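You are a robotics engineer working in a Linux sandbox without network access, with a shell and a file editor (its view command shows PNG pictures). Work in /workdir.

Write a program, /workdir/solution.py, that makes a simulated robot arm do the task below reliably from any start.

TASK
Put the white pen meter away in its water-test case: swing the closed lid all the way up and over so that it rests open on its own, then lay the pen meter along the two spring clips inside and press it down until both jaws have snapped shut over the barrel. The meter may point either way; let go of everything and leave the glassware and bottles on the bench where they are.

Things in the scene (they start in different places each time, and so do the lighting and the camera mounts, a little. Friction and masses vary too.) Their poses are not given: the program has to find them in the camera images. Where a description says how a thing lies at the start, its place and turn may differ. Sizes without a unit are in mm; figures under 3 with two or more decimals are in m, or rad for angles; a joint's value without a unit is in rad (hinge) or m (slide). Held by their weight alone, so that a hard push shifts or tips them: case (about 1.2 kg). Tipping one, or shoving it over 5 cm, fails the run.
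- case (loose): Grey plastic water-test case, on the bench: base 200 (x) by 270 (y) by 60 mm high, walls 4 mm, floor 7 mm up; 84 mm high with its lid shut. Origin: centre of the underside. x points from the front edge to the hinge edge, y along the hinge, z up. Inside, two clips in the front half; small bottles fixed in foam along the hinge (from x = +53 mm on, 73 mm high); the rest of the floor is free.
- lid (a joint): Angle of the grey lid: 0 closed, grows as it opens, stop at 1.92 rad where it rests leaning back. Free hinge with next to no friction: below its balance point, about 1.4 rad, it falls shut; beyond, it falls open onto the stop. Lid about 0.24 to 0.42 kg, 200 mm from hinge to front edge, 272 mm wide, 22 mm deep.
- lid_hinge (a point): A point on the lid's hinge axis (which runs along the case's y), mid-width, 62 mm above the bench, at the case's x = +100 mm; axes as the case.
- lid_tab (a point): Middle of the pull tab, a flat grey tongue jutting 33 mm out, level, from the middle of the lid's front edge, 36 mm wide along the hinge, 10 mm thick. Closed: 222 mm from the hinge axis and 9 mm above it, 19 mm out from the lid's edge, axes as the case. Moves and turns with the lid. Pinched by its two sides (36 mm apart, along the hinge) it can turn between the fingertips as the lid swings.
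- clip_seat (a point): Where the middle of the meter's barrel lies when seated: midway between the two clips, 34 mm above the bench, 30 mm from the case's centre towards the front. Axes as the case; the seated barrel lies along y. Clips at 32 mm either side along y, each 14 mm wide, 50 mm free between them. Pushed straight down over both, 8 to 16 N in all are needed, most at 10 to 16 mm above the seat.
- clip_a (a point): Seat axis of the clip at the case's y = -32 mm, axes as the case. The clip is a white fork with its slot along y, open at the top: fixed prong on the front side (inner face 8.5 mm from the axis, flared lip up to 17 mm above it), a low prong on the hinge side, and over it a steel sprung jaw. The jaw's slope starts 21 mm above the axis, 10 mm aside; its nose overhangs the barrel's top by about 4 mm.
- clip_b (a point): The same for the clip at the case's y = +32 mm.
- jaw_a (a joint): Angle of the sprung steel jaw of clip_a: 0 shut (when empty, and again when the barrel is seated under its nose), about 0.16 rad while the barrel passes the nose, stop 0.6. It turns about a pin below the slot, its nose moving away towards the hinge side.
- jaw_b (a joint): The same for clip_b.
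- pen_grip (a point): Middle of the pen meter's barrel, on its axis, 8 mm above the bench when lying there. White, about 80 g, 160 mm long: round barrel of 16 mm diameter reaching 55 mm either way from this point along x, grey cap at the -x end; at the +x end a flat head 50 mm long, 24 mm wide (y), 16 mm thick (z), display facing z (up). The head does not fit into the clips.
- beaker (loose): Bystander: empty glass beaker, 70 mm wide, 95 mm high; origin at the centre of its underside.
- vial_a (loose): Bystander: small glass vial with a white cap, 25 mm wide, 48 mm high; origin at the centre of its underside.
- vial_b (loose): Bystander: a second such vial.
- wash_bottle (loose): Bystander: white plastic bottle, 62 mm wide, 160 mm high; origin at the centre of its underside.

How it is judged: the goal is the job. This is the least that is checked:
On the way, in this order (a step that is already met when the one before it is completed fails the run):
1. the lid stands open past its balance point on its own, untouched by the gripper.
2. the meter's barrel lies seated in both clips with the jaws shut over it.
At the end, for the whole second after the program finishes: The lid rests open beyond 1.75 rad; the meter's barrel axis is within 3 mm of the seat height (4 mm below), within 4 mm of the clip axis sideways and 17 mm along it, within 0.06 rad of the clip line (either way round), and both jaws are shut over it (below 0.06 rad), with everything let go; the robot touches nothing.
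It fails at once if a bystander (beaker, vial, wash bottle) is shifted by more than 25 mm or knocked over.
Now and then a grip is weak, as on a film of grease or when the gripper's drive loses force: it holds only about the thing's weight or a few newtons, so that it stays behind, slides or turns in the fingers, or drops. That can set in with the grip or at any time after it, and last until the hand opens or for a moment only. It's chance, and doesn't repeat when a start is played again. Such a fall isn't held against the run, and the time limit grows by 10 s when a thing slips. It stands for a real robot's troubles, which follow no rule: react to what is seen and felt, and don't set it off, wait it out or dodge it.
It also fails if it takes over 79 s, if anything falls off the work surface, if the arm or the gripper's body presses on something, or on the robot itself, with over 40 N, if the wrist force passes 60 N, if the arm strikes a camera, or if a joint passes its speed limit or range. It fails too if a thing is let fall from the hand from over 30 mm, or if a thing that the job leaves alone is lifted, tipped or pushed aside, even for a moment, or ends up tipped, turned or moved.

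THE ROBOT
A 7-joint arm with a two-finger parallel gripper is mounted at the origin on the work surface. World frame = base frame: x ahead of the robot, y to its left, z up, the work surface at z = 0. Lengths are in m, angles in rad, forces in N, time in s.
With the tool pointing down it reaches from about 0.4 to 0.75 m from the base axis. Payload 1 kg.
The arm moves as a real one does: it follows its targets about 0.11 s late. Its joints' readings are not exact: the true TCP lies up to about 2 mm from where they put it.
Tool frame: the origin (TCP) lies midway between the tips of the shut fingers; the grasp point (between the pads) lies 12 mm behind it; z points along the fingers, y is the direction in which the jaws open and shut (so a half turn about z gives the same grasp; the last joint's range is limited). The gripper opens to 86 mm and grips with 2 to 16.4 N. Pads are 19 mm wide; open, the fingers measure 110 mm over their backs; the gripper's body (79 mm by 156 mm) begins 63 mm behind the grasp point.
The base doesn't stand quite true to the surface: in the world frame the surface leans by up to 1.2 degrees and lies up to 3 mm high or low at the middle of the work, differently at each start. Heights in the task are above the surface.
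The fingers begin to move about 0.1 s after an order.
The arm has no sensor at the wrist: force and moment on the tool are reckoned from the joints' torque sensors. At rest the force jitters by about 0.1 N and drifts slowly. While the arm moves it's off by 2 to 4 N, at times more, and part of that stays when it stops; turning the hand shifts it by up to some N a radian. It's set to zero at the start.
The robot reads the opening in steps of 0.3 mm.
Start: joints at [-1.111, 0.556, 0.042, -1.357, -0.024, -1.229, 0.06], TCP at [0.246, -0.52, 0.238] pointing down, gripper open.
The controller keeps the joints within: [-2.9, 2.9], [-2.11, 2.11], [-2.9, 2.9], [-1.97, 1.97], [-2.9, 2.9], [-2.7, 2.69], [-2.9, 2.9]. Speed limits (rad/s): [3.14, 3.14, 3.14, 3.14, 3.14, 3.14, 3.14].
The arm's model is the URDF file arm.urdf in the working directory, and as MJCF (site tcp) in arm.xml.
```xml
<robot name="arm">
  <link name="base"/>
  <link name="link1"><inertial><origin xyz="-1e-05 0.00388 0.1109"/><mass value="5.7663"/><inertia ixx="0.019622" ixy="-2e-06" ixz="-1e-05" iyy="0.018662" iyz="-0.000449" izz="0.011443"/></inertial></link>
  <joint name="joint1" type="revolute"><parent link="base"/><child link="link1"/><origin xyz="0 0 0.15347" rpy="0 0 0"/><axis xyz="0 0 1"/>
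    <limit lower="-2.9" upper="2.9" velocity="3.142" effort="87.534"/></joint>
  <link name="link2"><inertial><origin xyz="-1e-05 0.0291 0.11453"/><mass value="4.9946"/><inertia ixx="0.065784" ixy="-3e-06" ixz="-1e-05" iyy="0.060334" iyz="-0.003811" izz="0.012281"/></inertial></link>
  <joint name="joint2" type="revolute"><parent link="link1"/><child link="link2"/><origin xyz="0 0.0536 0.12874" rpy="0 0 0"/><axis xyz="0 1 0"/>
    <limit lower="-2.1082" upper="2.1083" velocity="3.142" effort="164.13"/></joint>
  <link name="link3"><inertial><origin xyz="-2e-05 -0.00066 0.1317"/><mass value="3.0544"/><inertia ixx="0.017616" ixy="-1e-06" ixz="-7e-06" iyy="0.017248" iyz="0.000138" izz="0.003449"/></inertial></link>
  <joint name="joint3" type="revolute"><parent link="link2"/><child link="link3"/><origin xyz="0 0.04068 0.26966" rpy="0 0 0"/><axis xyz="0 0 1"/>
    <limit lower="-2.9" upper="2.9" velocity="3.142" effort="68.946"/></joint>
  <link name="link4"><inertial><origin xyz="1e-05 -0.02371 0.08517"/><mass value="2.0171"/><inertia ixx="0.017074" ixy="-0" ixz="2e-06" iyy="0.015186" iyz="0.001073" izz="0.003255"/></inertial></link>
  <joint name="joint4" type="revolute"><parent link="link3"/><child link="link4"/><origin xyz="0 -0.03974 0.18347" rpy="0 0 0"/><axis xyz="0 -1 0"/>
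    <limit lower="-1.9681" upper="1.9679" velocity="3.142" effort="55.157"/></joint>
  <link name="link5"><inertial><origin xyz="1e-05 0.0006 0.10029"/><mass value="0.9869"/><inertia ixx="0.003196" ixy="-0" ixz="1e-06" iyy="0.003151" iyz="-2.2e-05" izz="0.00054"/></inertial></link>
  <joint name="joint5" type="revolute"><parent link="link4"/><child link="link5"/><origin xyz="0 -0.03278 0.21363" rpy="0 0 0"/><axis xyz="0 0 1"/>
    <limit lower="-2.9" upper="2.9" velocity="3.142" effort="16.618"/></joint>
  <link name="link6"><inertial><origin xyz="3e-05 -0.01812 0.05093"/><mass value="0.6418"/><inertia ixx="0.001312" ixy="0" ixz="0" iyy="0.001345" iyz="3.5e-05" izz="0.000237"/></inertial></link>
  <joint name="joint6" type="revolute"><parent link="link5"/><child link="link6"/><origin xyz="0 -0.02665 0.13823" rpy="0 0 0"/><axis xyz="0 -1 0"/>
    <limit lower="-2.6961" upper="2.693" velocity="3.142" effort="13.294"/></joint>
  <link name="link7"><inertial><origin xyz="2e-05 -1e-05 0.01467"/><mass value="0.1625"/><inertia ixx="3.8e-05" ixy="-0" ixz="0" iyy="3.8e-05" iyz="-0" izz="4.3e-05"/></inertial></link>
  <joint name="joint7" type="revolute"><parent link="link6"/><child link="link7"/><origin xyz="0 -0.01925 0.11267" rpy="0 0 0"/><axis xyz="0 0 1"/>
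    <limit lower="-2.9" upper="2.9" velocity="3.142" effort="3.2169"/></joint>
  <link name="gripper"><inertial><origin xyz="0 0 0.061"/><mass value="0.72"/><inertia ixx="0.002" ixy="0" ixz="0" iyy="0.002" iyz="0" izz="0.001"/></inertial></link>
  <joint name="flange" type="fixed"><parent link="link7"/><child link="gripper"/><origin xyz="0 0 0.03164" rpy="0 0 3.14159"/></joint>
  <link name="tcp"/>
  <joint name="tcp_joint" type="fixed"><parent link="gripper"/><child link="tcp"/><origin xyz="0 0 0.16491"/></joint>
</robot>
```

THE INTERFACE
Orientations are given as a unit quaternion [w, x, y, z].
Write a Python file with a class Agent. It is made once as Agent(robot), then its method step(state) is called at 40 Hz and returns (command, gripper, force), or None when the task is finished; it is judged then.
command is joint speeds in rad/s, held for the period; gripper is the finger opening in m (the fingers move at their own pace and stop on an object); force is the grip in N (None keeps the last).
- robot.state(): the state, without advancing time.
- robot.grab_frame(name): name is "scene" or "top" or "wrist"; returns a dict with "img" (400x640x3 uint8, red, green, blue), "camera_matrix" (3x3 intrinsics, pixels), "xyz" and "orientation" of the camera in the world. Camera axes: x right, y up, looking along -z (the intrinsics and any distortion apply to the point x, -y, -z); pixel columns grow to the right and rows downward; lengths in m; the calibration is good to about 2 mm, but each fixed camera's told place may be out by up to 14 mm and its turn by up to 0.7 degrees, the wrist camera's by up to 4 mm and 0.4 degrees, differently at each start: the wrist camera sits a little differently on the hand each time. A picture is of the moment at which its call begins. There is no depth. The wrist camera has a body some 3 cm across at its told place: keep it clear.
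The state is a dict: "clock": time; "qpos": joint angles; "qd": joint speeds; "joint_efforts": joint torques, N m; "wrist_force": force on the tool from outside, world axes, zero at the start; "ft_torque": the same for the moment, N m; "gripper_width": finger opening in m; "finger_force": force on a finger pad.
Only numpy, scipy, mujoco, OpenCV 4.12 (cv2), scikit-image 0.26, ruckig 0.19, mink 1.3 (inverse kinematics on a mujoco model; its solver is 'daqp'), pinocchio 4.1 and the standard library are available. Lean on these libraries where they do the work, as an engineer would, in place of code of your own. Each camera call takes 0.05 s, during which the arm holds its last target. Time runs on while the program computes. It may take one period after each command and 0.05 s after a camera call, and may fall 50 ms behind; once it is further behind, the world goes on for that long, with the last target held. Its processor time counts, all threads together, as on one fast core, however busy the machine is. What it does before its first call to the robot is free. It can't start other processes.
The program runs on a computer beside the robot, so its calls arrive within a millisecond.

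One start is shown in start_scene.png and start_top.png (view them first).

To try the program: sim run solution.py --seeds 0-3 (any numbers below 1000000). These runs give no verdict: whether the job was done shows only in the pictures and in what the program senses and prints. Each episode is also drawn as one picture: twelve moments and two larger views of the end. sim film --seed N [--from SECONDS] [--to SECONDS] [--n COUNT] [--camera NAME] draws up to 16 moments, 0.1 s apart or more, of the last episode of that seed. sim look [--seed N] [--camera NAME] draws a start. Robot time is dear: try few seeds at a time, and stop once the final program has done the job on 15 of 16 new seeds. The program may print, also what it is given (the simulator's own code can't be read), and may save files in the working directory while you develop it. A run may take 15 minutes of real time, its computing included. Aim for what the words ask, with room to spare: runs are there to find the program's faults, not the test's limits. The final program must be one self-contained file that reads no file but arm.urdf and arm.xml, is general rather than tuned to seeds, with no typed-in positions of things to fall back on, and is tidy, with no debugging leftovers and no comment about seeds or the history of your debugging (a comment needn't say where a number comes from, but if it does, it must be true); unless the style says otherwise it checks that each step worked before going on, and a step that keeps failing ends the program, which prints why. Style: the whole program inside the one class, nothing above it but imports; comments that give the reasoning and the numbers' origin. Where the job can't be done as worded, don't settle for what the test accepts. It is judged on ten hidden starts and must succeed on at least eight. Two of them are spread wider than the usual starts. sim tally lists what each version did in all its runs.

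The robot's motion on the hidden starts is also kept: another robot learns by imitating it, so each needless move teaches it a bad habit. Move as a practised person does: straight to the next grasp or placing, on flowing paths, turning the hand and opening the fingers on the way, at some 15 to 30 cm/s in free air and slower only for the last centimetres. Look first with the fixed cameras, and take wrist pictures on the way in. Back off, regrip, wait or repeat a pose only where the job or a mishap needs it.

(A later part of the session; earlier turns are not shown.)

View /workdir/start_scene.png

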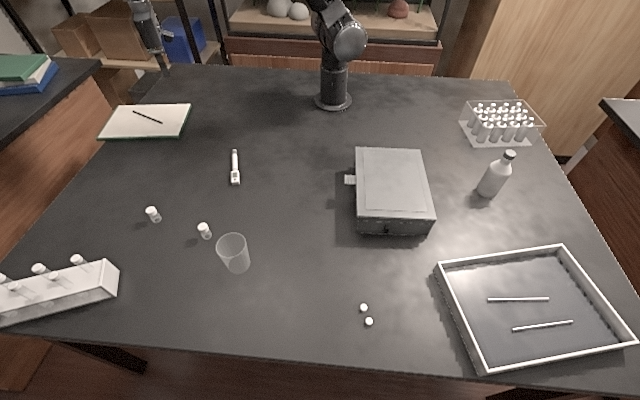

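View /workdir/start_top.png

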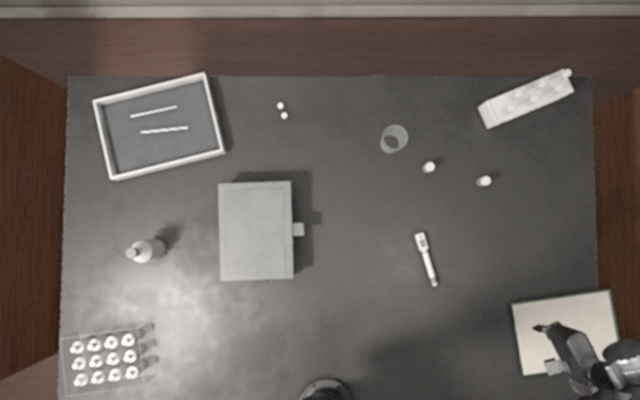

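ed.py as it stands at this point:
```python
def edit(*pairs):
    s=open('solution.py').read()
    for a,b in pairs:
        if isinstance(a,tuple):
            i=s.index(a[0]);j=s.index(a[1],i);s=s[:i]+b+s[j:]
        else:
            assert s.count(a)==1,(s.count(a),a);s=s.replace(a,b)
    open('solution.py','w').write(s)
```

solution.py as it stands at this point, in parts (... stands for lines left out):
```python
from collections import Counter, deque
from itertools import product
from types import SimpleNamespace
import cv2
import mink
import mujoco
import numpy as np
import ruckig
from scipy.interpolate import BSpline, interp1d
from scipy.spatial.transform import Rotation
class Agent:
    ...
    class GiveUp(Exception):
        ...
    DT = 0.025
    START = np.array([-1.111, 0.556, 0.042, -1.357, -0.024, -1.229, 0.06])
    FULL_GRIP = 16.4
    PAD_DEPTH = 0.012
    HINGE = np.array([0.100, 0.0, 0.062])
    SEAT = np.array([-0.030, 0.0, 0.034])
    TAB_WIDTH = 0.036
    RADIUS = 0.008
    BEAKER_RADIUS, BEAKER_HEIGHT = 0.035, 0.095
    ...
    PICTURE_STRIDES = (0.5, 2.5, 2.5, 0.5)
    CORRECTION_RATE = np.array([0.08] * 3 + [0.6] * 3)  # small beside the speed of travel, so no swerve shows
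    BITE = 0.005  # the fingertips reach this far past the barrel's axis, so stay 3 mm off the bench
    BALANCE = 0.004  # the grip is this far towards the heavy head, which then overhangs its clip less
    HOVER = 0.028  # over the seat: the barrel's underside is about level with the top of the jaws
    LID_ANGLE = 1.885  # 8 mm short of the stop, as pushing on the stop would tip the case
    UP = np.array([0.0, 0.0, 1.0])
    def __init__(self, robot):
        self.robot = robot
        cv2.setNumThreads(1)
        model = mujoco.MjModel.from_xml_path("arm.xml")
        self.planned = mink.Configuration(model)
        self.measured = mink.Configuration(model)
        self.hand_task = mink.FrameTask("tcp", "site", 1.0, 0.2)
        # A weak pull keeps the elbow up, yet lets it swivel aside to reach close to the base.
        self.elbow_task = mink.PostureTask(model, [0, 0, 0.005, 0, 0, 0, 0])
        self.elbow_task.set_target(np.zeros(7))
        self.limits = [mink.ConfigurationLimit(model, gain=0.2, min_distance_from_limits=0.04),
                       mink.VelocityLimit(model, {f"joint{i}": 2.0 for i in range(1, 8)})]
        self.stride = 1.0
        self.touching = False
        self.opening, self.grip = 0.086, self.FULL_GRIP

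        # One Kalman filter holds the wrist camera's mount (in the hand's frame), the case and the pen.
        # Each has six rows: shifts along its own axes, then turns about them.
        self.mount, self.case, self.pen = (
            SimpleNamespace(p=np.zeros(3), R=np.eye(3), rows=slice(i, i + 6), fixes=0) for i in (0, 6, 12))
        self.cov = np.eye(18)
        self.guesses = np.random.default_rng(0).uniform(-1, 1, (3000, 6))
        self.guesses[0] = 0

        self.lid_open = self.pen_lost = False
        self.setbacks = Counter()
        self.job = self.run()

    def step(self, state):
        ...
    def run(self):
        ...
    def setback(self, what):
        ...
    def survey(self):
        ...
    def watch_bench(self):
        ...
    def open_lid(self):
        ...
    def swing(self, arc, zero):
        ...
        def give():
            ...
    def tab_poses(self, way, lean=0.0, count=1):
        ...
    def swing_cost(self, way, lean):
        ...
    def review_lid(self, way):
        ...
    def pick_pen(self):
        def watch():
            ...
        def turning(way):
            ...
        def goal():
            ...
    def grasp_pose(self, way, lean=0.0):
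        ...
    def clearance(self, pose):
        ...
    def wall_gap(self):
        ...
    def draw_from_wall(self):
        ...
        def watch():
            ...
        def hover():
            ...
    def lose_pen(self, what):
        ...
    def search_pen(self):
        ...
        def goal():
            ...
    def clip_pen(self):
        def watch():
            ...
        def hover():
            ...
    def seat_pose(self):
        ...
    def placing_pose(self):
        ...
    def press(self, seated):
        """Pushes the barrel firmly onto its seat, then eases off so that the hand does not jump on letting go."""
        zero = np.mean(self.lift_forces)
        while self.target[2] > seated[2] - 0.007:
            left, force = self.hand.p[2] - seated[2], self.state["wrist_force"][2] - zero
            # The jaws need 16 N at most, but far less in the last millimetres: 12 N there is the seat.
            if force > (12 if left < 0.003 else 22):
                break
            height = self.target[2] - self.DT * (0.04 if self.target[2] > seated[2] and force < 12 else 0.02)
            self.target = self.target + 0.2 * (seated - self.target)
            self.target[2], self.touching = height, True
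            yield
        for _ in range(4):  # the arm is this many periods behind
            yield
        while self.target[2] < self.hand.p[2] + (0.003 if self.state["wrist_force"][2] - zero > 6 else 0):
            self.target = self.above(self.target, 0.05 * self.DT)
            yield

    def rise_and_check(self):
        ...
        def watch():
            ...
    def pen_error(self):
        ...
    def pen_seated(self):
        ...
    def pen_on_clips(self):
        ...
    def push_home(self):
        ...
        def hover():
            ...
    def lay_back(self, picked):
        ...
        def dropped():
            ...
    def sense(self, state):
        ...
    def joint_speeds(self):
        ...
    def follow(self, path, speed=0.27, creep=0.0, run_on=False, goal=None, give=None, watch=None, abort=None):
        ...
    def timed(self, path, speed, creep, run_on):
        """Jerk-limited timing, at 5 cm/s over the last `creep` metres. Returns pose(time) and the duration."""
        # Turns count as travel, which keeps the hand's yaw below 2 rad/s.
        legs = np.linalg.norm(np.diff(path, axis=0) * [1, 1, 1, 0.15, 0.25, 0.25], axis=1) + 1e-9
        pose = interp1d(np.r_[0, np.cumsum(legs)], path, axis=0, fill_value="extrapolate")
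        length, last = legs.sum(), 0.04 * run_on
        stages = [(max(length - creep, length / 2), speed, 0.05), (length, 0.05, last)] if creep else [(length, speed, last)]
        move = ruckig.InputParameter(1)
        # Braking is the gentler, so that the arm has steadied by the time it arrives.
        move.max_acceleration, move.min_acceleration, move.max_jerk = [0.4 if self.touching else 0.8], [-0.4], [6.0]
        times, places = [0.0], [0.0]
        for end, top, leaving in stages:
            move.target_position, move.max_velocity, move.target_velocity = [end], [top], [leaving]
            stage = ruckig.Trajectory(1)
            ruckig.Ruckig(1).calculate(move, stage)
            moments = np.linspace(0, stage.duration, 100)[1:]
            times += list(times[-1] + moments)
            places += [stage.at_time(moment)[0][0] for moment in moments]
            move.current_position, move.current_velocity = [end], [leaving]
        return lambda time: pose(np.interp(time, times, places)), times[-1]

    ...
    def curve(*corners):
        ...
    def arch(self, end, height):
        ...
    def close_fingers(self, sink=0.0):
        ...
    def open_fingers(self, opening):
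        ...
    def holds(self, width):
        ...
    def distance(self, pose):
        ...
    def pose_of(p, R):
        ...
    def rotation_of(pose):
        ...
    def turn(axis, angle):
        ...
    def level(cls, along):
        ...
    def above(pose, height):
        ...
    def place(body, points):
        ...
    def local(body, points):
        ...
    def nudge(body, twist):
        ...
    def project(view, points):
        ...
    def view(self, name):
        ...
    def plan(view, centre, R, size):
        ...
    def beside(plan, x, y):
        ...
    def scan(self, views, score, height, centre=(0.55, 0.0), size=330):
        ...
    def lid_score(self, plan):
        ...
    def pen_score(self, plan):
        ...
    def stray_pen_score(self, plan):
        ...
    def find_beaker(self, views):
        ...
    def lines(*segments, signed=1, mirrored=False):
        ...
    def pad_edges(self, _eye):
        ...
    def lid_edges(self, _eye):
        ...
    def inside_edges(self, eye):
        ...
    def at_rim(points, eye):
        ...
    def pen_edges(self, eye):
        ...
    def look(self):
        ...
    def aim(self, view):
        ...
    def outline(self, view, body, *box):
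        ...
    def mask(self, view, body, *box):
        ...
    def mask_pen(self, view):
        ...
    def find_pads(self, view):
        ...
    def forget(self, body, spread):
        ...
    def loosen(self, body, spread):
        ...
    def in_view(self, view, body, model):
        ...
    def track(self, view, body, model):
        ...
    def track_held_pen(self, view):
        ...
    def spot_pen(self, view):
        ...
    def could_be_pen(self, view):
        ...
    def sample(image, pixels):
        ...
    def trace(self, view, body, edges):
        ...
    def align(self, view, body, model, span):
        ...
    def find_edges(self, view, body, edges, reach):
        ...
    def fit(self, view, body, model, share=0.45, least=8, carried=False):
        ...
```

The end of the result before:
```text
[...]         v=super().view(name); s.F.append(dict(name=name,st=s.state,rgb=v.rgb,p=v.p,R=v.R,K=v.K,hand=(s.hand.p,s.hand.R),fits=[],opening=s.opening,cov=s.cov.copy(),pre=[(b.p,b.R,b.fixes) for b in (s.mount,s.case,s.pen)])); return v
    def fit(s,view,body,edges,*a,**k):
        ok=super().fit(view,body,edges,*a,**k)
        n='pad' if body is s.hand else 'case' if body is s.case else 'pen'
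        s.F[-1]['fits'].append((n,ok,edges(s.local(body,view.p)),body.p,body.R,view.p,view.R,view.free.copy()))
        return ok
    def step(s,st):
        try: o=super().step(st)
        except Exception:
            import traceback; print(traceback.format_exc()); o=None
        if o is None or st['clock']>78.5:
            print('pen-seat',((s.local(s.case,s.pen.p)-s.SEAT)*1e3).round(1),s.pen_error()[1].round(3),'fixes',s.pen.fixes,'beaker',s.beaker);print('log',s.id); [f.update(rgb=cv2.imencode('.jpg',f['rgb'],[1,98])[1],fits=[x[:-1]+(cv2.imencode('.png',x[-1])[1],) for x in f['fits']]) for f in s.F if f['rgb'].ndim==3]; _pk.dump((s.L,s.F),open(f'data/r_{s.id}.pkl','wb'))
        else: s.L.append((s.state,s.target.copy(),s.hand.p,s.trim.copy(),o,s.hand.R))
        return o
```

```bash
cd /workdir && python - <<'E'
from ed import edit
edit(("# Braking is the gentler, so that the arm has steadied by the time it arrives.","# Braking is gentle, so that the arm has steadied by the time it arrives; so is starting in contact."),
("""        stages = [(max(length - creep, length / 2), speed, 0.05), (length, 0.05, last)] if creep else [(length, speed, last)]
""","""        stages = [(length, speed, last)]
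        if creep:
            stages = [(max(length - creep, length / 2), speed, 0.05), (length, 0.05, last)]
"""))
E
awk 'length>120{print FILENAME": "FNR" "length}' solution.py; python -m pyflakes solution.py 2>&1 | head; ls; ls data | head -50; sim tally | tail -40
```

```bash
cd /workdir && cat > kin.py <<'E'
# Offline kinematic dry run of the plan for made-up layouts (no simulator).
import numpy as np, sys
from types import SimpleNamespace
from solution import Agent
class Dry(Agent):
    def survey(s):
        s.case.p=np.r_[s.c[:2],0]; s.case.R=s.turn('z',s.c[2]); s.pen.p=np.r_[s.q[:2],.008]; s.pen.R=s.turn('z',s.q[2])
        s.beaker=None; s.case.fixes=s.pen.fixes=1; s.roughly_placed=[]
        s.choice=min([(w,l) for w in (1,-1) for l in (0,.3,.6)],key=lambda c:s.swing_cost(*c))
    def look(s): return None
    def track(s,v,b,m): b.fixes+=1; return True
    def track_held_pen(s,v): pass
    def fit(s,v,b,*a,**k): b.fixes+=1; return True
    def mask_pen(s,v): pass
    def holds(s,w): return True
def run(c,q):
    a=Dry(None); a.c,a.q=np.array(c),np.array(q)
    pos=a.START.copy(); t=0; err=0; qs=[]; w=.086; v=np.zeros(7)
    while t<60:
        o=a.step(dict(clock=t,qpos=pos,qd=v,wrist_force=np.zeros(3),gripper_width=w,finger_force=20))
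        if o is None: break
        v=o[0]; pos=pos+v*.025; t+=.025; w=max(o[1],.016); qs.append(pos)
        a.measured.update(pos); err=max(err,np.linalg.norm(a.measured.data.site('tcp').xpos-a.target[:3]))
    qs=np.array(qs); sp=np.abs(qs[6:]-qs[:-6]).max(0)/.15
    return a.choice,round(t,1),round(err*1e3,1),np.abs(qs).max(0).round(2),sp.max().round(2)
if __name__=='__main__':
    import pickle,glob
    for f in sorted(glob.glob('data/s*.pkl')):
        L,F=pickle.load(open(f,'rb'))
        try:
            p=F[6]['pre']; print(f,[ (b[0][:2].round(2),round(np.arctan2(b[1][1,0],b[1][0,0]),2)) for b in p[1:]])
        except Exception as e: pass
E
python kin.py
```

```text
L
an.py
arm.urdf
arm.xml
data
dev.py
ed.py
f_.py
fault.py
fi.sh
go.sh
grab.py
last.txt
m.png
m2.png
pics
pl.py
probe.py
sm.py
solution.py
start_scene.png
start_top.png
t1.py
t10.py
t11.py
t12.py
t13.py
t14.py
t15.py
t16.py
t2.py
t3.py
t4.py
t5.py
t6.py
t7.py
t8.py
t9.py
v1.py
wrap.py
g_1799188585.525.pkl
g_1799188586.182.pkl
p_1799214468.703.pkl
p_1799214468.987.pkl
s0.pkl
s1.pkl
s100.pkl
s101.pkl
s102.pkl
s103.pkl
s104.pkl
s105.pkl
s106.pkl
s107.pkl
s14.pkl
s2.pkl
s3.pkl
s36.pkl
s38.pkl
s60.pkl
s68.pkl
s75.pkl
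s9105.pkl
x_1799214468.703.pkl
x_1799214468.987.pkl
versions 1-5: 10 runs
version 6, dev.py: 4 runs, on seeds 1,14,36,68; peak wrist force 10 N, highest fall 0 mm, largest shift of a thing to be left alone 0 mm
version 7, dev.py: 4 runs, on seeds 36,38,60,75; peak wrist force 11 N, highest fall 0 mm, largest shift of a thing to be left alone 0 mm
version 8, dev.py: 6 runs, on seeds 38,60,75,100-102; peak wrist force 18 N, highest fall 0 mm, largest shift of a thing to be left alone 0 mm
version 9, dev.py: 1 runs, on seeds 103; peak wrist force 20 N, highest fall 93 mm, largest shift of a thing to be left alone 0 mm
version 10, dev.py: 1 runs, on seeds 104; peak wrist force 28 N, highest fall 9 mm, largest shift of a thing to be left alone 0 mm
version 11, dev.py: 1 runs, on seeds 105; peak wrist force 28 N, highest fall 62 mm, largest shift of a thing to be left alone 0 mm
version 12, dev.py: 1 runs, on seeds 105; peak wrist force 23 N, highest fall 82 mm, largest shift of a thing to be left alone 0 mm
version 13, dev.py: 1 runs, on seeds 106; peak wrist force 34 N, highest fall 26 mm, largest shift of a thing to be left alone 0 mm
version 14, dev.py: 1 runs, on seeds 104; peak wrist force 8 N, highest fall 0 mm, largest shift of a thing to be left alone 0 mm
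version 15, dev.py: 1 runs, on seeds 105; peak wrist force 16 N, highest fall 72 mm, largest shift of a thing to be left alone 0 mm
version 16, dev.py: 1 runs, on seeds 105; peak wrist force 17 N, highest fall 67 mm, largest shift of a thing to be left alone 0 mm
version 17, dev.py: 1 runs, on seeds 107; peak wrist force 22 N, highest fall 116 mm, largest shift of a thing to be left alone 0 mm
The program as it stands hasn't run.
```

```text
data/s0.pkl [(array([0.59, 0.03]), np.float64(1.12)), (array([ 0.54, -0.35]), np.float64(1.75))]
data/s1.pkl [(array([0.45, 0.15]), np.float64(1.88)), (array([ 0.48, -0.4 ]), np.float64(0.44))]
data/s100.pkl [(array([ 0.63, -0.02]), np.float64(1.12)), (array([ 0.59, -0.34]), np.float64(-0.66))]
data/s101.pkl [(array([0.66, 0.05]), np.float64(1.59)), (array([ 0.46, -0.26]), np.float64(2.55))]
data/s102.pkl [(array([0.63, 0.05]), np.float64(1.33)), (array([ 0.58, -0.16]), np.float64(-2.96))]
data/s103.pkl [(array([0.54, 0.09]), np.float64(1.78)), (array([ 0.59, -0.32]), np.float64(-1.21))]
data/s104.pkl [(array([0.64, 0.08]), np.float64(1.19)), (array([ 0.57, -0.27]), np.float64(-1.47))]
data/s105.pkl [(array([0.62, 0.16]), np.float64(1.47)), (array([ 0.53, -0.28]), np.float64(0.24))]
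data/s106.pkl [(array([0.61, 0.09]), np.float64(1.47)), (array([ 0.53, -0.21]), np.float64(-2.03))]
data/s107.pkl [(array([0.47, 0.05]), np.float64(1.68)), (array([ 0.42, -0.28]), np.float64(-1.25))]
data/s14.pkl [(array([ 0.65, -0.  ]), np.float64(1.79)), (array([ 0.67, -0.19]), np.float64(-2.67))]
data/s2.pkl [(array([0.64, 0.11]), np.float64(1.19)), (array([ 0.44, -0.2 ]), np.float64(0.22))]
data/s3.pkl [(array([ 0.64, -0.01]), np.float64(1.54)), (array([ 0.42, -0.41]), np.float64(0.09))]
data/s36.pkl [(array([ 0.57, -0.03]), np.float64(1.42)), (array([ 0.51, -0.18]), np.float64(-0.44))]
data/s38.pkl [(array([0.67, 0.16]), np.float64(1.61)), (array([ 0.51, -0.42]), np.float64(0.1))]
data/s60.pkl [(array([ 0.49, -0.02]), np.float64(1.89)), (array([ 0.45, -0.33]), np.float64(-1.09))]
data/s68.pkl [(array([0.59, 0.13]), np.float64(1.61)), (array([ 0.63, -0.26]), np.float64(2.32))]
data/s75.pkl [(array([0.64, 0.13]), np.float64(1.68)), (array([ 0.62, -0.19]), np.float64(0.74))]
data/s9105.pkl [(array([0.62, 0.16]), np.float64(1.47)), (array([ 0.53, -0.28]), np.float64(0.24))]
```

```bash
cd /workdir && cat > k2.py <<'E'
from kin import *
import io,contextlib
r=np.random.default_rng(1)
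for x in (0.39,0.56,0.74):
  for y in (-0.08,0.22):
    for yaw in (0.85,1.5,2.2):
        q=(r.uniform(.36,.72),r.uniform(-.47,-.28),r.uniform(-3.14,3.14))
        with contextlib.redirect_stdout(io.StringIO()) as f: o=run((x,y,yaw),q)
        print((x,y,yaw),np.round(q,2),*o,f.getvalue()[:30].strip())
E
python k2.py
```

```text
(0.39, -0.08, 0.85) [ 0.54 -0.29 -2.23] (1, 0.3) 11.7 12.9 [1.11 1.22 1.27 1.93 1.31 1.23 2.18] 2.5 Done: the lid is open and the
(0.39, -0.08, 1.5) [ 0.7  -0.41 -0.48] (1, 0.3) 12.6 17.3 [1.11 1.39 0.91 1.93 0.88 1.77 1.57] 2.12 Done: the lid is open and the
(0.39, -0.08, 2.2) [ 0.66 -0.39  0.31] (1, 0.3) 12.6 4.1 [1.11 1.26 0.37 1.93 0.49 1.43 1.27] 1.47 Done: the lid is open and the
(0.39, 0.22, 0.85) [ 0.37 -0.33  0.24] (-1, 0.3) 14.9 13.3 [1.19 1.36 1.52 1.93 1.37 1.37 1.65] 2.33 Done: the lid is open and the
(0.39, 0.22, 1.5) [ 0.48 -0.32 -1.24] (1, 0.3) 20.1 18.3 [1.11 0.87 0.69 1.93 0.69 1.5  2.24] 1.93 Done: the lid is open and the
(0.39, 0.22, 2.2) [ 0.52 -0.44 -0.61] (1, 0.3) 15.1 0.4 [1.11 1.06 0.1  1.93 0.33 1.28 1.57] 1.28 Done: the lid is open and the
(0.56, -0.08, 0.85) [ 0.43 -0.42  1.57] (1, 0.3) 18.9 0.6 [1.11 0.9  0.08 1.77 0.27 1.7  2.24] 1.64 Done: the lid is open and the
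(0.56, -0.08, 1.5) [ 0.46 -0.38  3.02] (1, 0.3) 12.2 0.5 [1.11 0.88 0.05 1.58 0.31 1.44 1.61] 1.56 Done: the lid is open and the
(0.56, -0.08, 2.2) [ 0.71 -0.33  0.26] (1, 0.3) 12.3 0.6 [1.11 1.33 0.1  1.53 0.25 1.6  0.9 ] 1.48 Done: the lid is open and the
(0.56, 0.22, 0.85) [ 0.46 -0.44  2.95] (-1, 0.3) 24.7 20.8 [1.11 0.95 0.77 1.93 0.63 2.34 1.2 ] 2.25 Done: the lid is open and the
(0.56, 0.22, 1.5) [ 0.55 -0.45  0.78] (1, 0.3) 23.6 0.6 [1.11 1.09 0.12 1.79 0.29 2.2  2.12] 1.33 Done: the lid is open and the
(0.56, 0.22, 2.2) [ 0.64 -0.35  2.62] (1, 0.3) 23.0 15.5 [1.11 1.14 0.38 1.7  0.35 2.27 1.43] 2.12 Done: the lid is open and the
(0.74, -0.08, 0.85) [ 0.37 -0.37 -0.26] (1, 0.6) 13.7 0.6 [1.11 1.12 0.06 1.73 0.53 1.67 2.19] 1.49 Done: the lid is open and the
(0.74, -0.08, 1.5) [ 0.38 -0.35  2.21] (1, 0.3) 18.0 16.1 [1.11 1.17 0.71 1.77 0.67 1.99 1.74] 2.25 Done: the lid is open and the
(0.74, -0.08, 2.2) [ 0.57 -0.42  2.13] (1, 0) 17.5 51.1 [1.11 1.36 1.48 1.36 1.41 1.93 1.08] 2.5 Done: the lid is open and the
(0.74, 0.22, 0.85) [ 0.54 -0.37  1.59] (1, 0.6) 20.0 33.7 [1.11 1.25 0.73 1.66 0.7  1.97 2.63] 2.25 Done: the lid is open and the
(0.74, 0.22, 1.5) [ 0.41 -0.31  1.15] (1, 0.6) 15.4 49.6 [1.11 1.28 0.17 1.75 0.68 1.7  2.09] 2.29 Done: the lid is open and the
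(0.74, 0.22, 2.2) [ 0.64 -0.43  1.9 ] (1, 0) 18.2 55.4 [1.11 1.35 1.33 1.53 1.23 1.91 1.5 ] 2.5 Done: the lid is open and the
```

```bash
cd /workdir && cat > k3.py <<'E'
from kin import *
import inspect
def follow(s,path,*a,**k):
    n=inspect.stack()[1].function; t0=s.state['clock']; g=Agent.follow(s,path,*a,**k); e=0; at=None
    try:
        while True:
            next(g); yield
            d=np.linalg.norm(s.hand.p-s.target[:3])
            if d>e: e,at=d,(s.target.round(2),s.state['qpos'].round(2))
    except StopIteration as r:
        print('  ',n,round(t0,1),round(s.state['clock']-t0,1),'err',round(e*1e3,1),at if e>.002 else '', np.round(path[0],2),np.round(path[-1],2)); return r.value
Dry.follow=follow
for c,q in [((0.56,0.22,1.5),(.55,-.45,.78)),((0.56,0.22,2.2),(.64,-.35,2.62)),((0.74,-.08,2.2),(.57,-.42,2.13)),((0.74,.22,1.5),(.41,-.31,1.15)),((0.39,-.08,1.5),(.7,-.41,-.48)),((.56,.22,.85),(.46,-.44,2.95))]:
    print(c,q); print(run(c,q))
E
python k3.py
```

```text
(0.56, 0.22, 1.5) (0.55, -0.45, 0.78)
   open_lid 0 3.2 err 0.5  [ 0.25 -0.52  0.24 -1.13 -0.   -0.  ] [ 0.55  0.1   0.06 -1.64  0.    0.  ]
   swing 3.2 2.8 err 0.0  [ 0.55  0.1   0.06 -1.64  0.    0.  ] [ 0.57  0.4   0.26 -1.64  0.3   0.  ]
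   pick_pen 6.0 4.0 err 0.2  [ 0.57  0.4   0.26 -1.64  0.3   0.  ] [ 0.55 -0.45  0.   -2.36  0.    0.  ]
   clip_pen 10.0 3.4 err 0.2  [ 0.55 -0.45  0.   -2.36  0.    0.  ] [ 0.56  0.19  0.06 -0.07 -0.    0.  ]
   rise_and_check 22.3 0.7 err 0.3  [ 0.56  0.19  0.41 -0.07 -0.    0.  ] [ 0.56  0.19  0.49 -0.07 -0.    0.  ]
Done: the lid is open and the meter is seated in both clips.
((1, 0.3), 23.1, np.float64(0.5), array([1.11, 1.1 , 0.12, 1.79, 0.29, 2.01, 2.12]), np.float64(1.14))
(0.56, 0.22, 2.2) (0.64, -0.35, 2.62)
   open_lid 0 3.4 err 0.3  [ 0.25 -0.52  0.24 -1.13 -0.   -0.  ] [ 0.63  0.12  0.06 -0.94  0.    0.  ]
   swing 3.4 2.8 err 0.0  [ 0.63  0.12  0.06 -0.94  0.    0.  ] [ 0.45  0.37  0.26 -0.94  0.3   0.  ]
   pick_pen 6.2 3.6 err 0.4  [ 0.45  0.37  0.26 -0.94  0.3   0.  ] [ 0.64 -0.35  0.   -0.52  0.   -0.  ]
   clip_pen 9.8 3.0 err 0.2  [ 0.64 -0.35  0.   -0.52  0.   -0.  ] [0.58 0.2  0.06 0.63 0.   0.  ]
   rise_and_check 22.2 0.7 err 14.2 (array([0.58, 0.2 , 0.5 , 0.63, 0.  , 0.  ]), array([ 0.36,  0.77,  0.09, -0.22, -0.07, -2.19, -0.25])) [0.58 0.2  0.44 0.63 0.   0.  ] [0.58 0.2  0.51 0.63 0.   0.  ]
Done: the lid is open and the meter is seated in both clips.
((1, 0.3), 22.9, np.float64(14.2), array([1.11, 1.14, 0.36, 1.7 , 0.33, 2.27, 1.43]), np.float64(2.09))
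(0.74, -0.08, 2.2) (0.57, -0.42, 2.13)
   open_lid 0 3.6 err 51.1 (array([ 0.77, -0.21,  0.15, -0.96, -0.  , -0.  ]), array([-0.25,  1.28,  0.21, -0.23, -0.2 , -1.74,  0.74])) [ 0.25 -0.52  0.24 -1.13 -0.   -0.  ] [ 0.81 -0.18  0.06 -0.94  0.    0.  ]
   swing 3.6 2.7 err 5.6 (array([ 0.81, -0.18,  0.09, -0.94,  0.  ,  0.  ]), array([-0.4 ,  1.32,  1.48, -0.31, -1.41, -1.74,  0.86])) [ 0.81 -0.18  0.06 -0.94  0.    0.  ] [ 0.64  0.06  0.26 -0.94  0.    0.  ]
   pick_pen 6.3 2.9 err 0.3  [ 0.64  0.06  0.26 -0.94  0.    0.  ] [ 0.57 -0.42  0.   -1.01 -0.   -0.  ]
   clip_pen 9.2 2.5 err 0.3  [ 0.57 -0.42  0.   -1.01 -0.   -0.  ] [ 0.76 -0.1   0.06  0.63  0.    0.  ]
   rise_and_check 16.8 0.7 err 15.2 (array([ 0.76, -0.1 ,  0.29,  0.63,  0.  ,  0.  ]), array([-0.15,  1.05,  0.42, -0.15, -0.4 , -1.86, -0.7 ])) [ 0.76 -0.1   0.22  0.63  0.    0.  ] [ 0.76 -0.1   0.29  0.63  0.    0.  ]
Done: the lid is open and the meter is seated in both clips.
((1, 0), 17.5, np.float64(51.1), array([1.11, 1.36, 1.48, 1.36, 1.41, 1.93, 1.08]), np.float64(2.5))
(0.74, 0.22, 1.5) (0.41, -0.31, 1.15)
   open_lid 0 3.5 err 0.5  [ 0.25 -0.52  0.24 -1.13 -0.   -0.  ] [ 0.73  0.1   0.06 -1.64  0.    0.  ]
   swing 3.5 2.9 err 1.1  [ 0.73  0.1   0.06 -1.64  0.    0.  ] [ 0.75  0.4   0.26 -1.64  0.6   0.  ]
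   pick_pen 6.4 3.8 err 50.1 (array([ 0.74,  0.31,  0.28, -1.65,  0.58,  0.  ]), array([ 0.24,  1.04, -0.14, -0.3 ,  0.68, -1.53,  1.86])) [ 0.75  0.4   0.26 -1.64  0.6   0.  ] [ 0.41 -0.31  0.   -1.99  0.    0.  ]
   clip_pen 10.2 3.2 err 0.4  [ 0.41 -0.31  0.   -1.99  0.    0.  ] [ 0.74  0.19  0.06 -0.07  0.   -0.  ]
   rise_and_check 14.6 0.7 err 0.1  [ 0.74  0.19  0.02 -0.07  0.   -0.  ] [ 0.74  0.19  0.1  -0.07  0.   -0.  ]
Done: the lid is open and the meter is seated in both clips.
((1, 0.6), 15.3, np.float64(50.1), array([1.11, 1.28, 0.17, 1.77, 0.68, 1.7 , 2.09]), np.float64(2.3))
(0.39, -0.08, 1.5) (0.7, -0.41, -0.48)
   open_lid 0 2.1 err 0.6  [ 0.25 -0.52  0.24 -1.13 -0.   -0.  ] [ 0.38 -0.2   0.06 -1.64  0.    0.  ]
   swing 2.1 2.8 err 0.1  [ 0.38 -0.2   0.06 -1.64  0.    0.  ] [ 0.4   0.1   0.26 -1.64  0.3   0.  ]
   pick_pen 4.9 3.3 err 23.2 (array([ 0.69, -0.39,  0.13, -0.53,  0.01, -0.  ]), array([-0.49,  1.35,  0.19, -0.08, -0.19, -1.76,  0.05])) [ 0.4   0.1   0.26 -1.64  0.3   0.  ] [ 0.7  -0.41  0.   -0.48  0.   -0.  ]
   clip_pen 8.2 2.5 err 17.0 (array([ 0.4 , -0.12,  0.12, -0.08, -0.01,  0.  ]), array([ 0.02,  0.54, -0.32, -1.91,  0.28, -0.74, -0.41])) [ 0.7  -0.41  0.   -0.48  0.   -0.  ] [ 0.39 -0.11  0.06 -0.07 -0.01  0.  ]
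   rise_and_check 11.9 0.7 err 0.2  [ 0.39 -0.11  0.02 -0.07 -0.01  0.  ] [ 0.39 -0.11  0.1  -0.07 -0.01  0.  ]
Done: the lid is open and the meter is seated in both clips.
((1, 0.3), 12.6, np.float64(23.2), array([1.11, 1.4 , 0.83, 1.93, 0.8 , 1.76, 1.57]), np.float64(2.1))
(0.56, 0.22, 0.85) (0.46, -0.44, 2.95)
   open_lid 0 3.4 err 0.2  [ 0.25 -0.52  0.24 -1.13 -0.   -0.  ] [ 0.48  0.13  0.06  0.85 -0.   -0.  ]
   swing 3.4 2.8 err 0.0  [ 0.48  0.13  0.06  0.85 -0.   -0.  ] [ 0.68  0.36  0.26  0.85 -0.3   0.  ]
   pick_pen 6.2 3.9 err 0.2  [ 0.68  0.36  0.26  0.85 -0.3   0.  ] [ 0.46 -0.44  0.   -0.19  0.   -0.  ]
   clip_pen 10.1 3.2 err 0.4  [ 0.46 -0.44  0.   -0.19  0.   -0.  ] [ 0.54  0.2   0.06 -0.72 -0.   -0.  ]
   rise_and_check 23.9 0.7 err 20.2 (array([ 0.54,  0.2 ,  0.57, -0.72, -0.  , -0.  ]), array([ 0.3 ,  0.62,  0.52, -0.19, -0.47, -2.28,  1.17])) [ 0.54  0.2   0.49 -0.72 -0.   -0.  ] [ 0.54  0.2   0.57 -0.72 -0.   -0.  ]
Done: the lid is open and the meter is seated in both clips.
((-1, 0.3), 24.7, np.float64(20.2), array([1.11, 0.95, 0.77, 1.93, 0.64, 2.35, 1.2 ]), np.float64(2.25))
```

```bash
cd /workdir && python - <<'E'
from ed import edit
edit(("""        while self.target[2] < self.hand.p[2] + (0.003 if self.state["wrist_force"][2] - zero > 6 else 0):
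            self.target = self.above(self.target, 0.05 * self.DT)
""","""        for _ in range(12):
            if self.target[2] >= self.hand.p[2] + (0.003 if self.state["wrist_force"][2] - zero > 6 else 0):
                break
            self.target = self.above(self.target, 0.05 * self.DT)
"""),
("""        self.planned = mink.Configuration(model)
""","""        model.joint("joint4").range[1] = -0.3  # at the edge of reach the hand leans, so the elbow never locks straight
        self.planned = mink.Configuration(model)
"""))
E
python k2.py; sed -i 's/(0.39,0.56,0.74)/(0.42,0.71)/; s/(-0.08,0.22)/(-0.06,0.2)/; s/(0.85,1.5,2.2)/(0.95,1.5,2.1)/' k2.py; echo; python k2.py
```

```text
(0.39, -0.08, 0.85) [ 0.54 -0.29 -2.23] (1, 0.3) 11.7 12.9 [1.11 1.22 1.27 1.93 1.31 1.23 2.18] 2.5 Done: the lid is open and the
(0.39, -0.08, 1.5) [ 0.7  -0.41 -0.48] (1, 0.3) 12.9 17.5 [1.11 1.37 1.   1.93 0.95 1.66 1.57] 2.5 Done: the lid is open and the
(0.39, -0.08, 2.2) [ 0.66 -0.39  0.31] (1, 0.3) 12.6 4.1 [1.11 1.26 0.37 1.93 0.49 1.43 1.27] 1.47 Done: the lid is open and the
(0.39, 0.22, 0.85) [ 0.37 -0.33  0.24] (-1, 0.3) 14.9 13.3 [1.19 1.36 1.52 1.93 1.37 1.37 1.65] 2.33 Done: the lid is open and the
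(0.39, 0.22, 1.5) [ 0.48 -0.32 -1.24] (1, 0.3) 14.5 18.3 [1.11 0.87 0.69 1.93 0.69 1.23 2.24] 1.93 Done: the lid is open and the
(0.39, 0.22, 2.2) [ 0.52 -0.44 -0.61] (1, 0.3) 15.1 0.4 [1.11 1.06 0.1  1.93 0.33 1.28 1.57] 1.28 Done: the lid is open and the
(0.56, -0.08, 0.85) [ 0.43 -0.42  1.57] (1, 0.3) 12.7 0.6 [1.11 0.9  0.08 1.77 0.27 1.27 2.24] 1.64 Done: the lid is open and the
(0.56, -0.08, 1.5) [ 0.46 -0.38  3.02] (1, 0.3) 12.2 0.5 [1.11 0.88 0.05 1.58 0.31 1.44 1.61] 1.56 Done: the lid is open and the
(0.56, -0.08, 2.2) [ 0.71 -0.33  0.26] (1, 0.3) 12.3 0.6 [1.11 1.33 0.1  1.53 0.25 1.6  0.9 ] 1.48 Done: the lid is open and the
(0.56, 0.22, 0.85) [ 0.46 -0.44  2.95] (-1, 0.3) 15.5 0.4 [1.11 0.95 0.11 1.93 0.17 1.23 1.11] 1.07 Done: the lid is open and the
(0.56, 0.22, 1.5) [ 0.55 -0.45  0.78] (1, 0.3) 15.6 0.5 [1.11 1.09 0.12 1.79 0.29 1.27 2.12] 1.14 Done: the lid is open and the
(0.56, 0.22, 2.2) [ 0.64 -0.35  2.62] (1, 0.3) 14.9 0.4 [1.11 1.14 0.06 1.7  0.3  1.46 1.43] 0.76 Done: the lid is open and the
(0.74, -0.08, 0.85) [ 0.37 -0.37 -0.26] (1, 0.6) 13.7 0.6 [1.11 1.12 0.06 1.73 0.53 1.67 2.19] 1.49 Done: the lid is open and the
(0.74, -0.08, 1.5) [ 0.38 -0.35  2.21] (1, 0.3) 13.6 0.6 [1.11 1.17 0.27 1.77 0.22 1.78 1.75] 1.12 Done: the lid is open and the
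(0.74, -0.08, 2.2) [ 0.57 -0.42  2.13] (1, 0) 13.9 26.8 [1.11 1.36 1.48 1.36 1.41 1.85 1.08] 2.5 Done: the lid is open and the
(0.74, 0.22, 0.85) [ 0.54 -0.37  1.59] (1, 0.6) 15.5 1.2 [1.11 1.17 0.82 1.66 0.49 1.37 2.72] 1.85 Done: the lid is open and the
(0.74, 0.22, 1.5) [ 0.41 -0.31  1.15] (1, 0.6) 15.6 10.0 [1.11 1.22 0.72 1.75 0.48 1.62 2.11] 1.5 Done: the lid is open and the
(0.74, 0.22, 2.2) [ 0.64 -0.43  1.9 ] (1, 0) 15.8 25.1 [1.11 1.33 1.34 1.53 1.24 1.89 1.51] 2.5 Done: the lid is open and the

(0.42, -0.06, 0.95) [ 0.54 -0.29 -2.23] (1, 0.3) 11.8 13.1 [1.11 0.92 0.74 1.93 0.82 1.23 2.14] 2.0 Done: the lid is open and the
(0.42, -0.06, 1.5) [ 0.7  -0.41 -0.48] (1, 0.3) 13.0 13.3 [1.11 1.37 1.   1.93 0.96 1.66 1.62] 2.46 Done: the lid is open and the
(0.42, -0.06, 2.1) [ 0.66 -0.39  0.31] (1, 0.3) 12.6 0.7 [1.11 1.26 0.17 1.93 0.29 1.44 1.03] 1.43 Done: the lid is open and the
(0.42, 0.2, 0.95) [ 0.37 -0.33  0.24] (1, 0.6) 14.5 17.1 [1.11 1.06 1.12 1.93 1.17 1.23 2.41] 2.17 Done: the lid is open and the
(0.42, 0.2, 1.5) [ 0.48 -0.32 -1.24] (1, 0.3) 14.3 10.8 [1.11 0.87 0.39 1.93 0.4  1.23 2.17] 1.68 Done: the lid is open and the
(0.42, 0.2, 2.1) [ 0.52 -0.44 -0.61] (1, 0.3) 14.9 0.4 [1.11 1.06 0.07 1.92 0.33 1.29 1.59] 0.89 Done: the lid is open and the
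(0.71, -0.06, 0.95) [ 0.43 -0.42  1.57] (1, 0.6) 13.7 0.5 [1.11 1.05 0.1  1.47 0.56 1.42 2.06] 1.37 Done: the lid is open and the
(0.71, -0.06, 1.5) [ 0.46 -0.38  3.02] (1, 0.6) 13.6 0.6 [1.11 1.09 0.06 1.5  0.59 1.86 1.58] 1.42 Done: the lid is open and the
(0.71, -0.06, 2.1) [ 0.71 -0.33  0.26] (1, 0) 12.5 1.0 [1.11 1.33 0.26 1.38 0.24 1.62 1.22] 1.63 Done: the lid is open and the
(0.71, 0.2, 0.95) [ 0.46 -0.44  2.95] (1, 0.6) 15.9 0.6 [1.11 1.09 0.06 1.67 0.47 1.59 2.45] 1.31 Done: the lid is open and the
(0.71, 0.2, 1.5) [ 0.55 -0.45  0.78] (1, 0.6) 15.9 0.4 [1.11 1.12 0.13 1.58 0.59 1.49 1.93] 1.02 Done: the lid is open and the
(0.71, 0.2, 2.1) [ 0.64 -0.35  2.62] (1, 0) 14.9 0.6 [1.11 1.25 0.1  1.54 0.09 1.7  1.59] 1.39 Done: the lid is open and the
```

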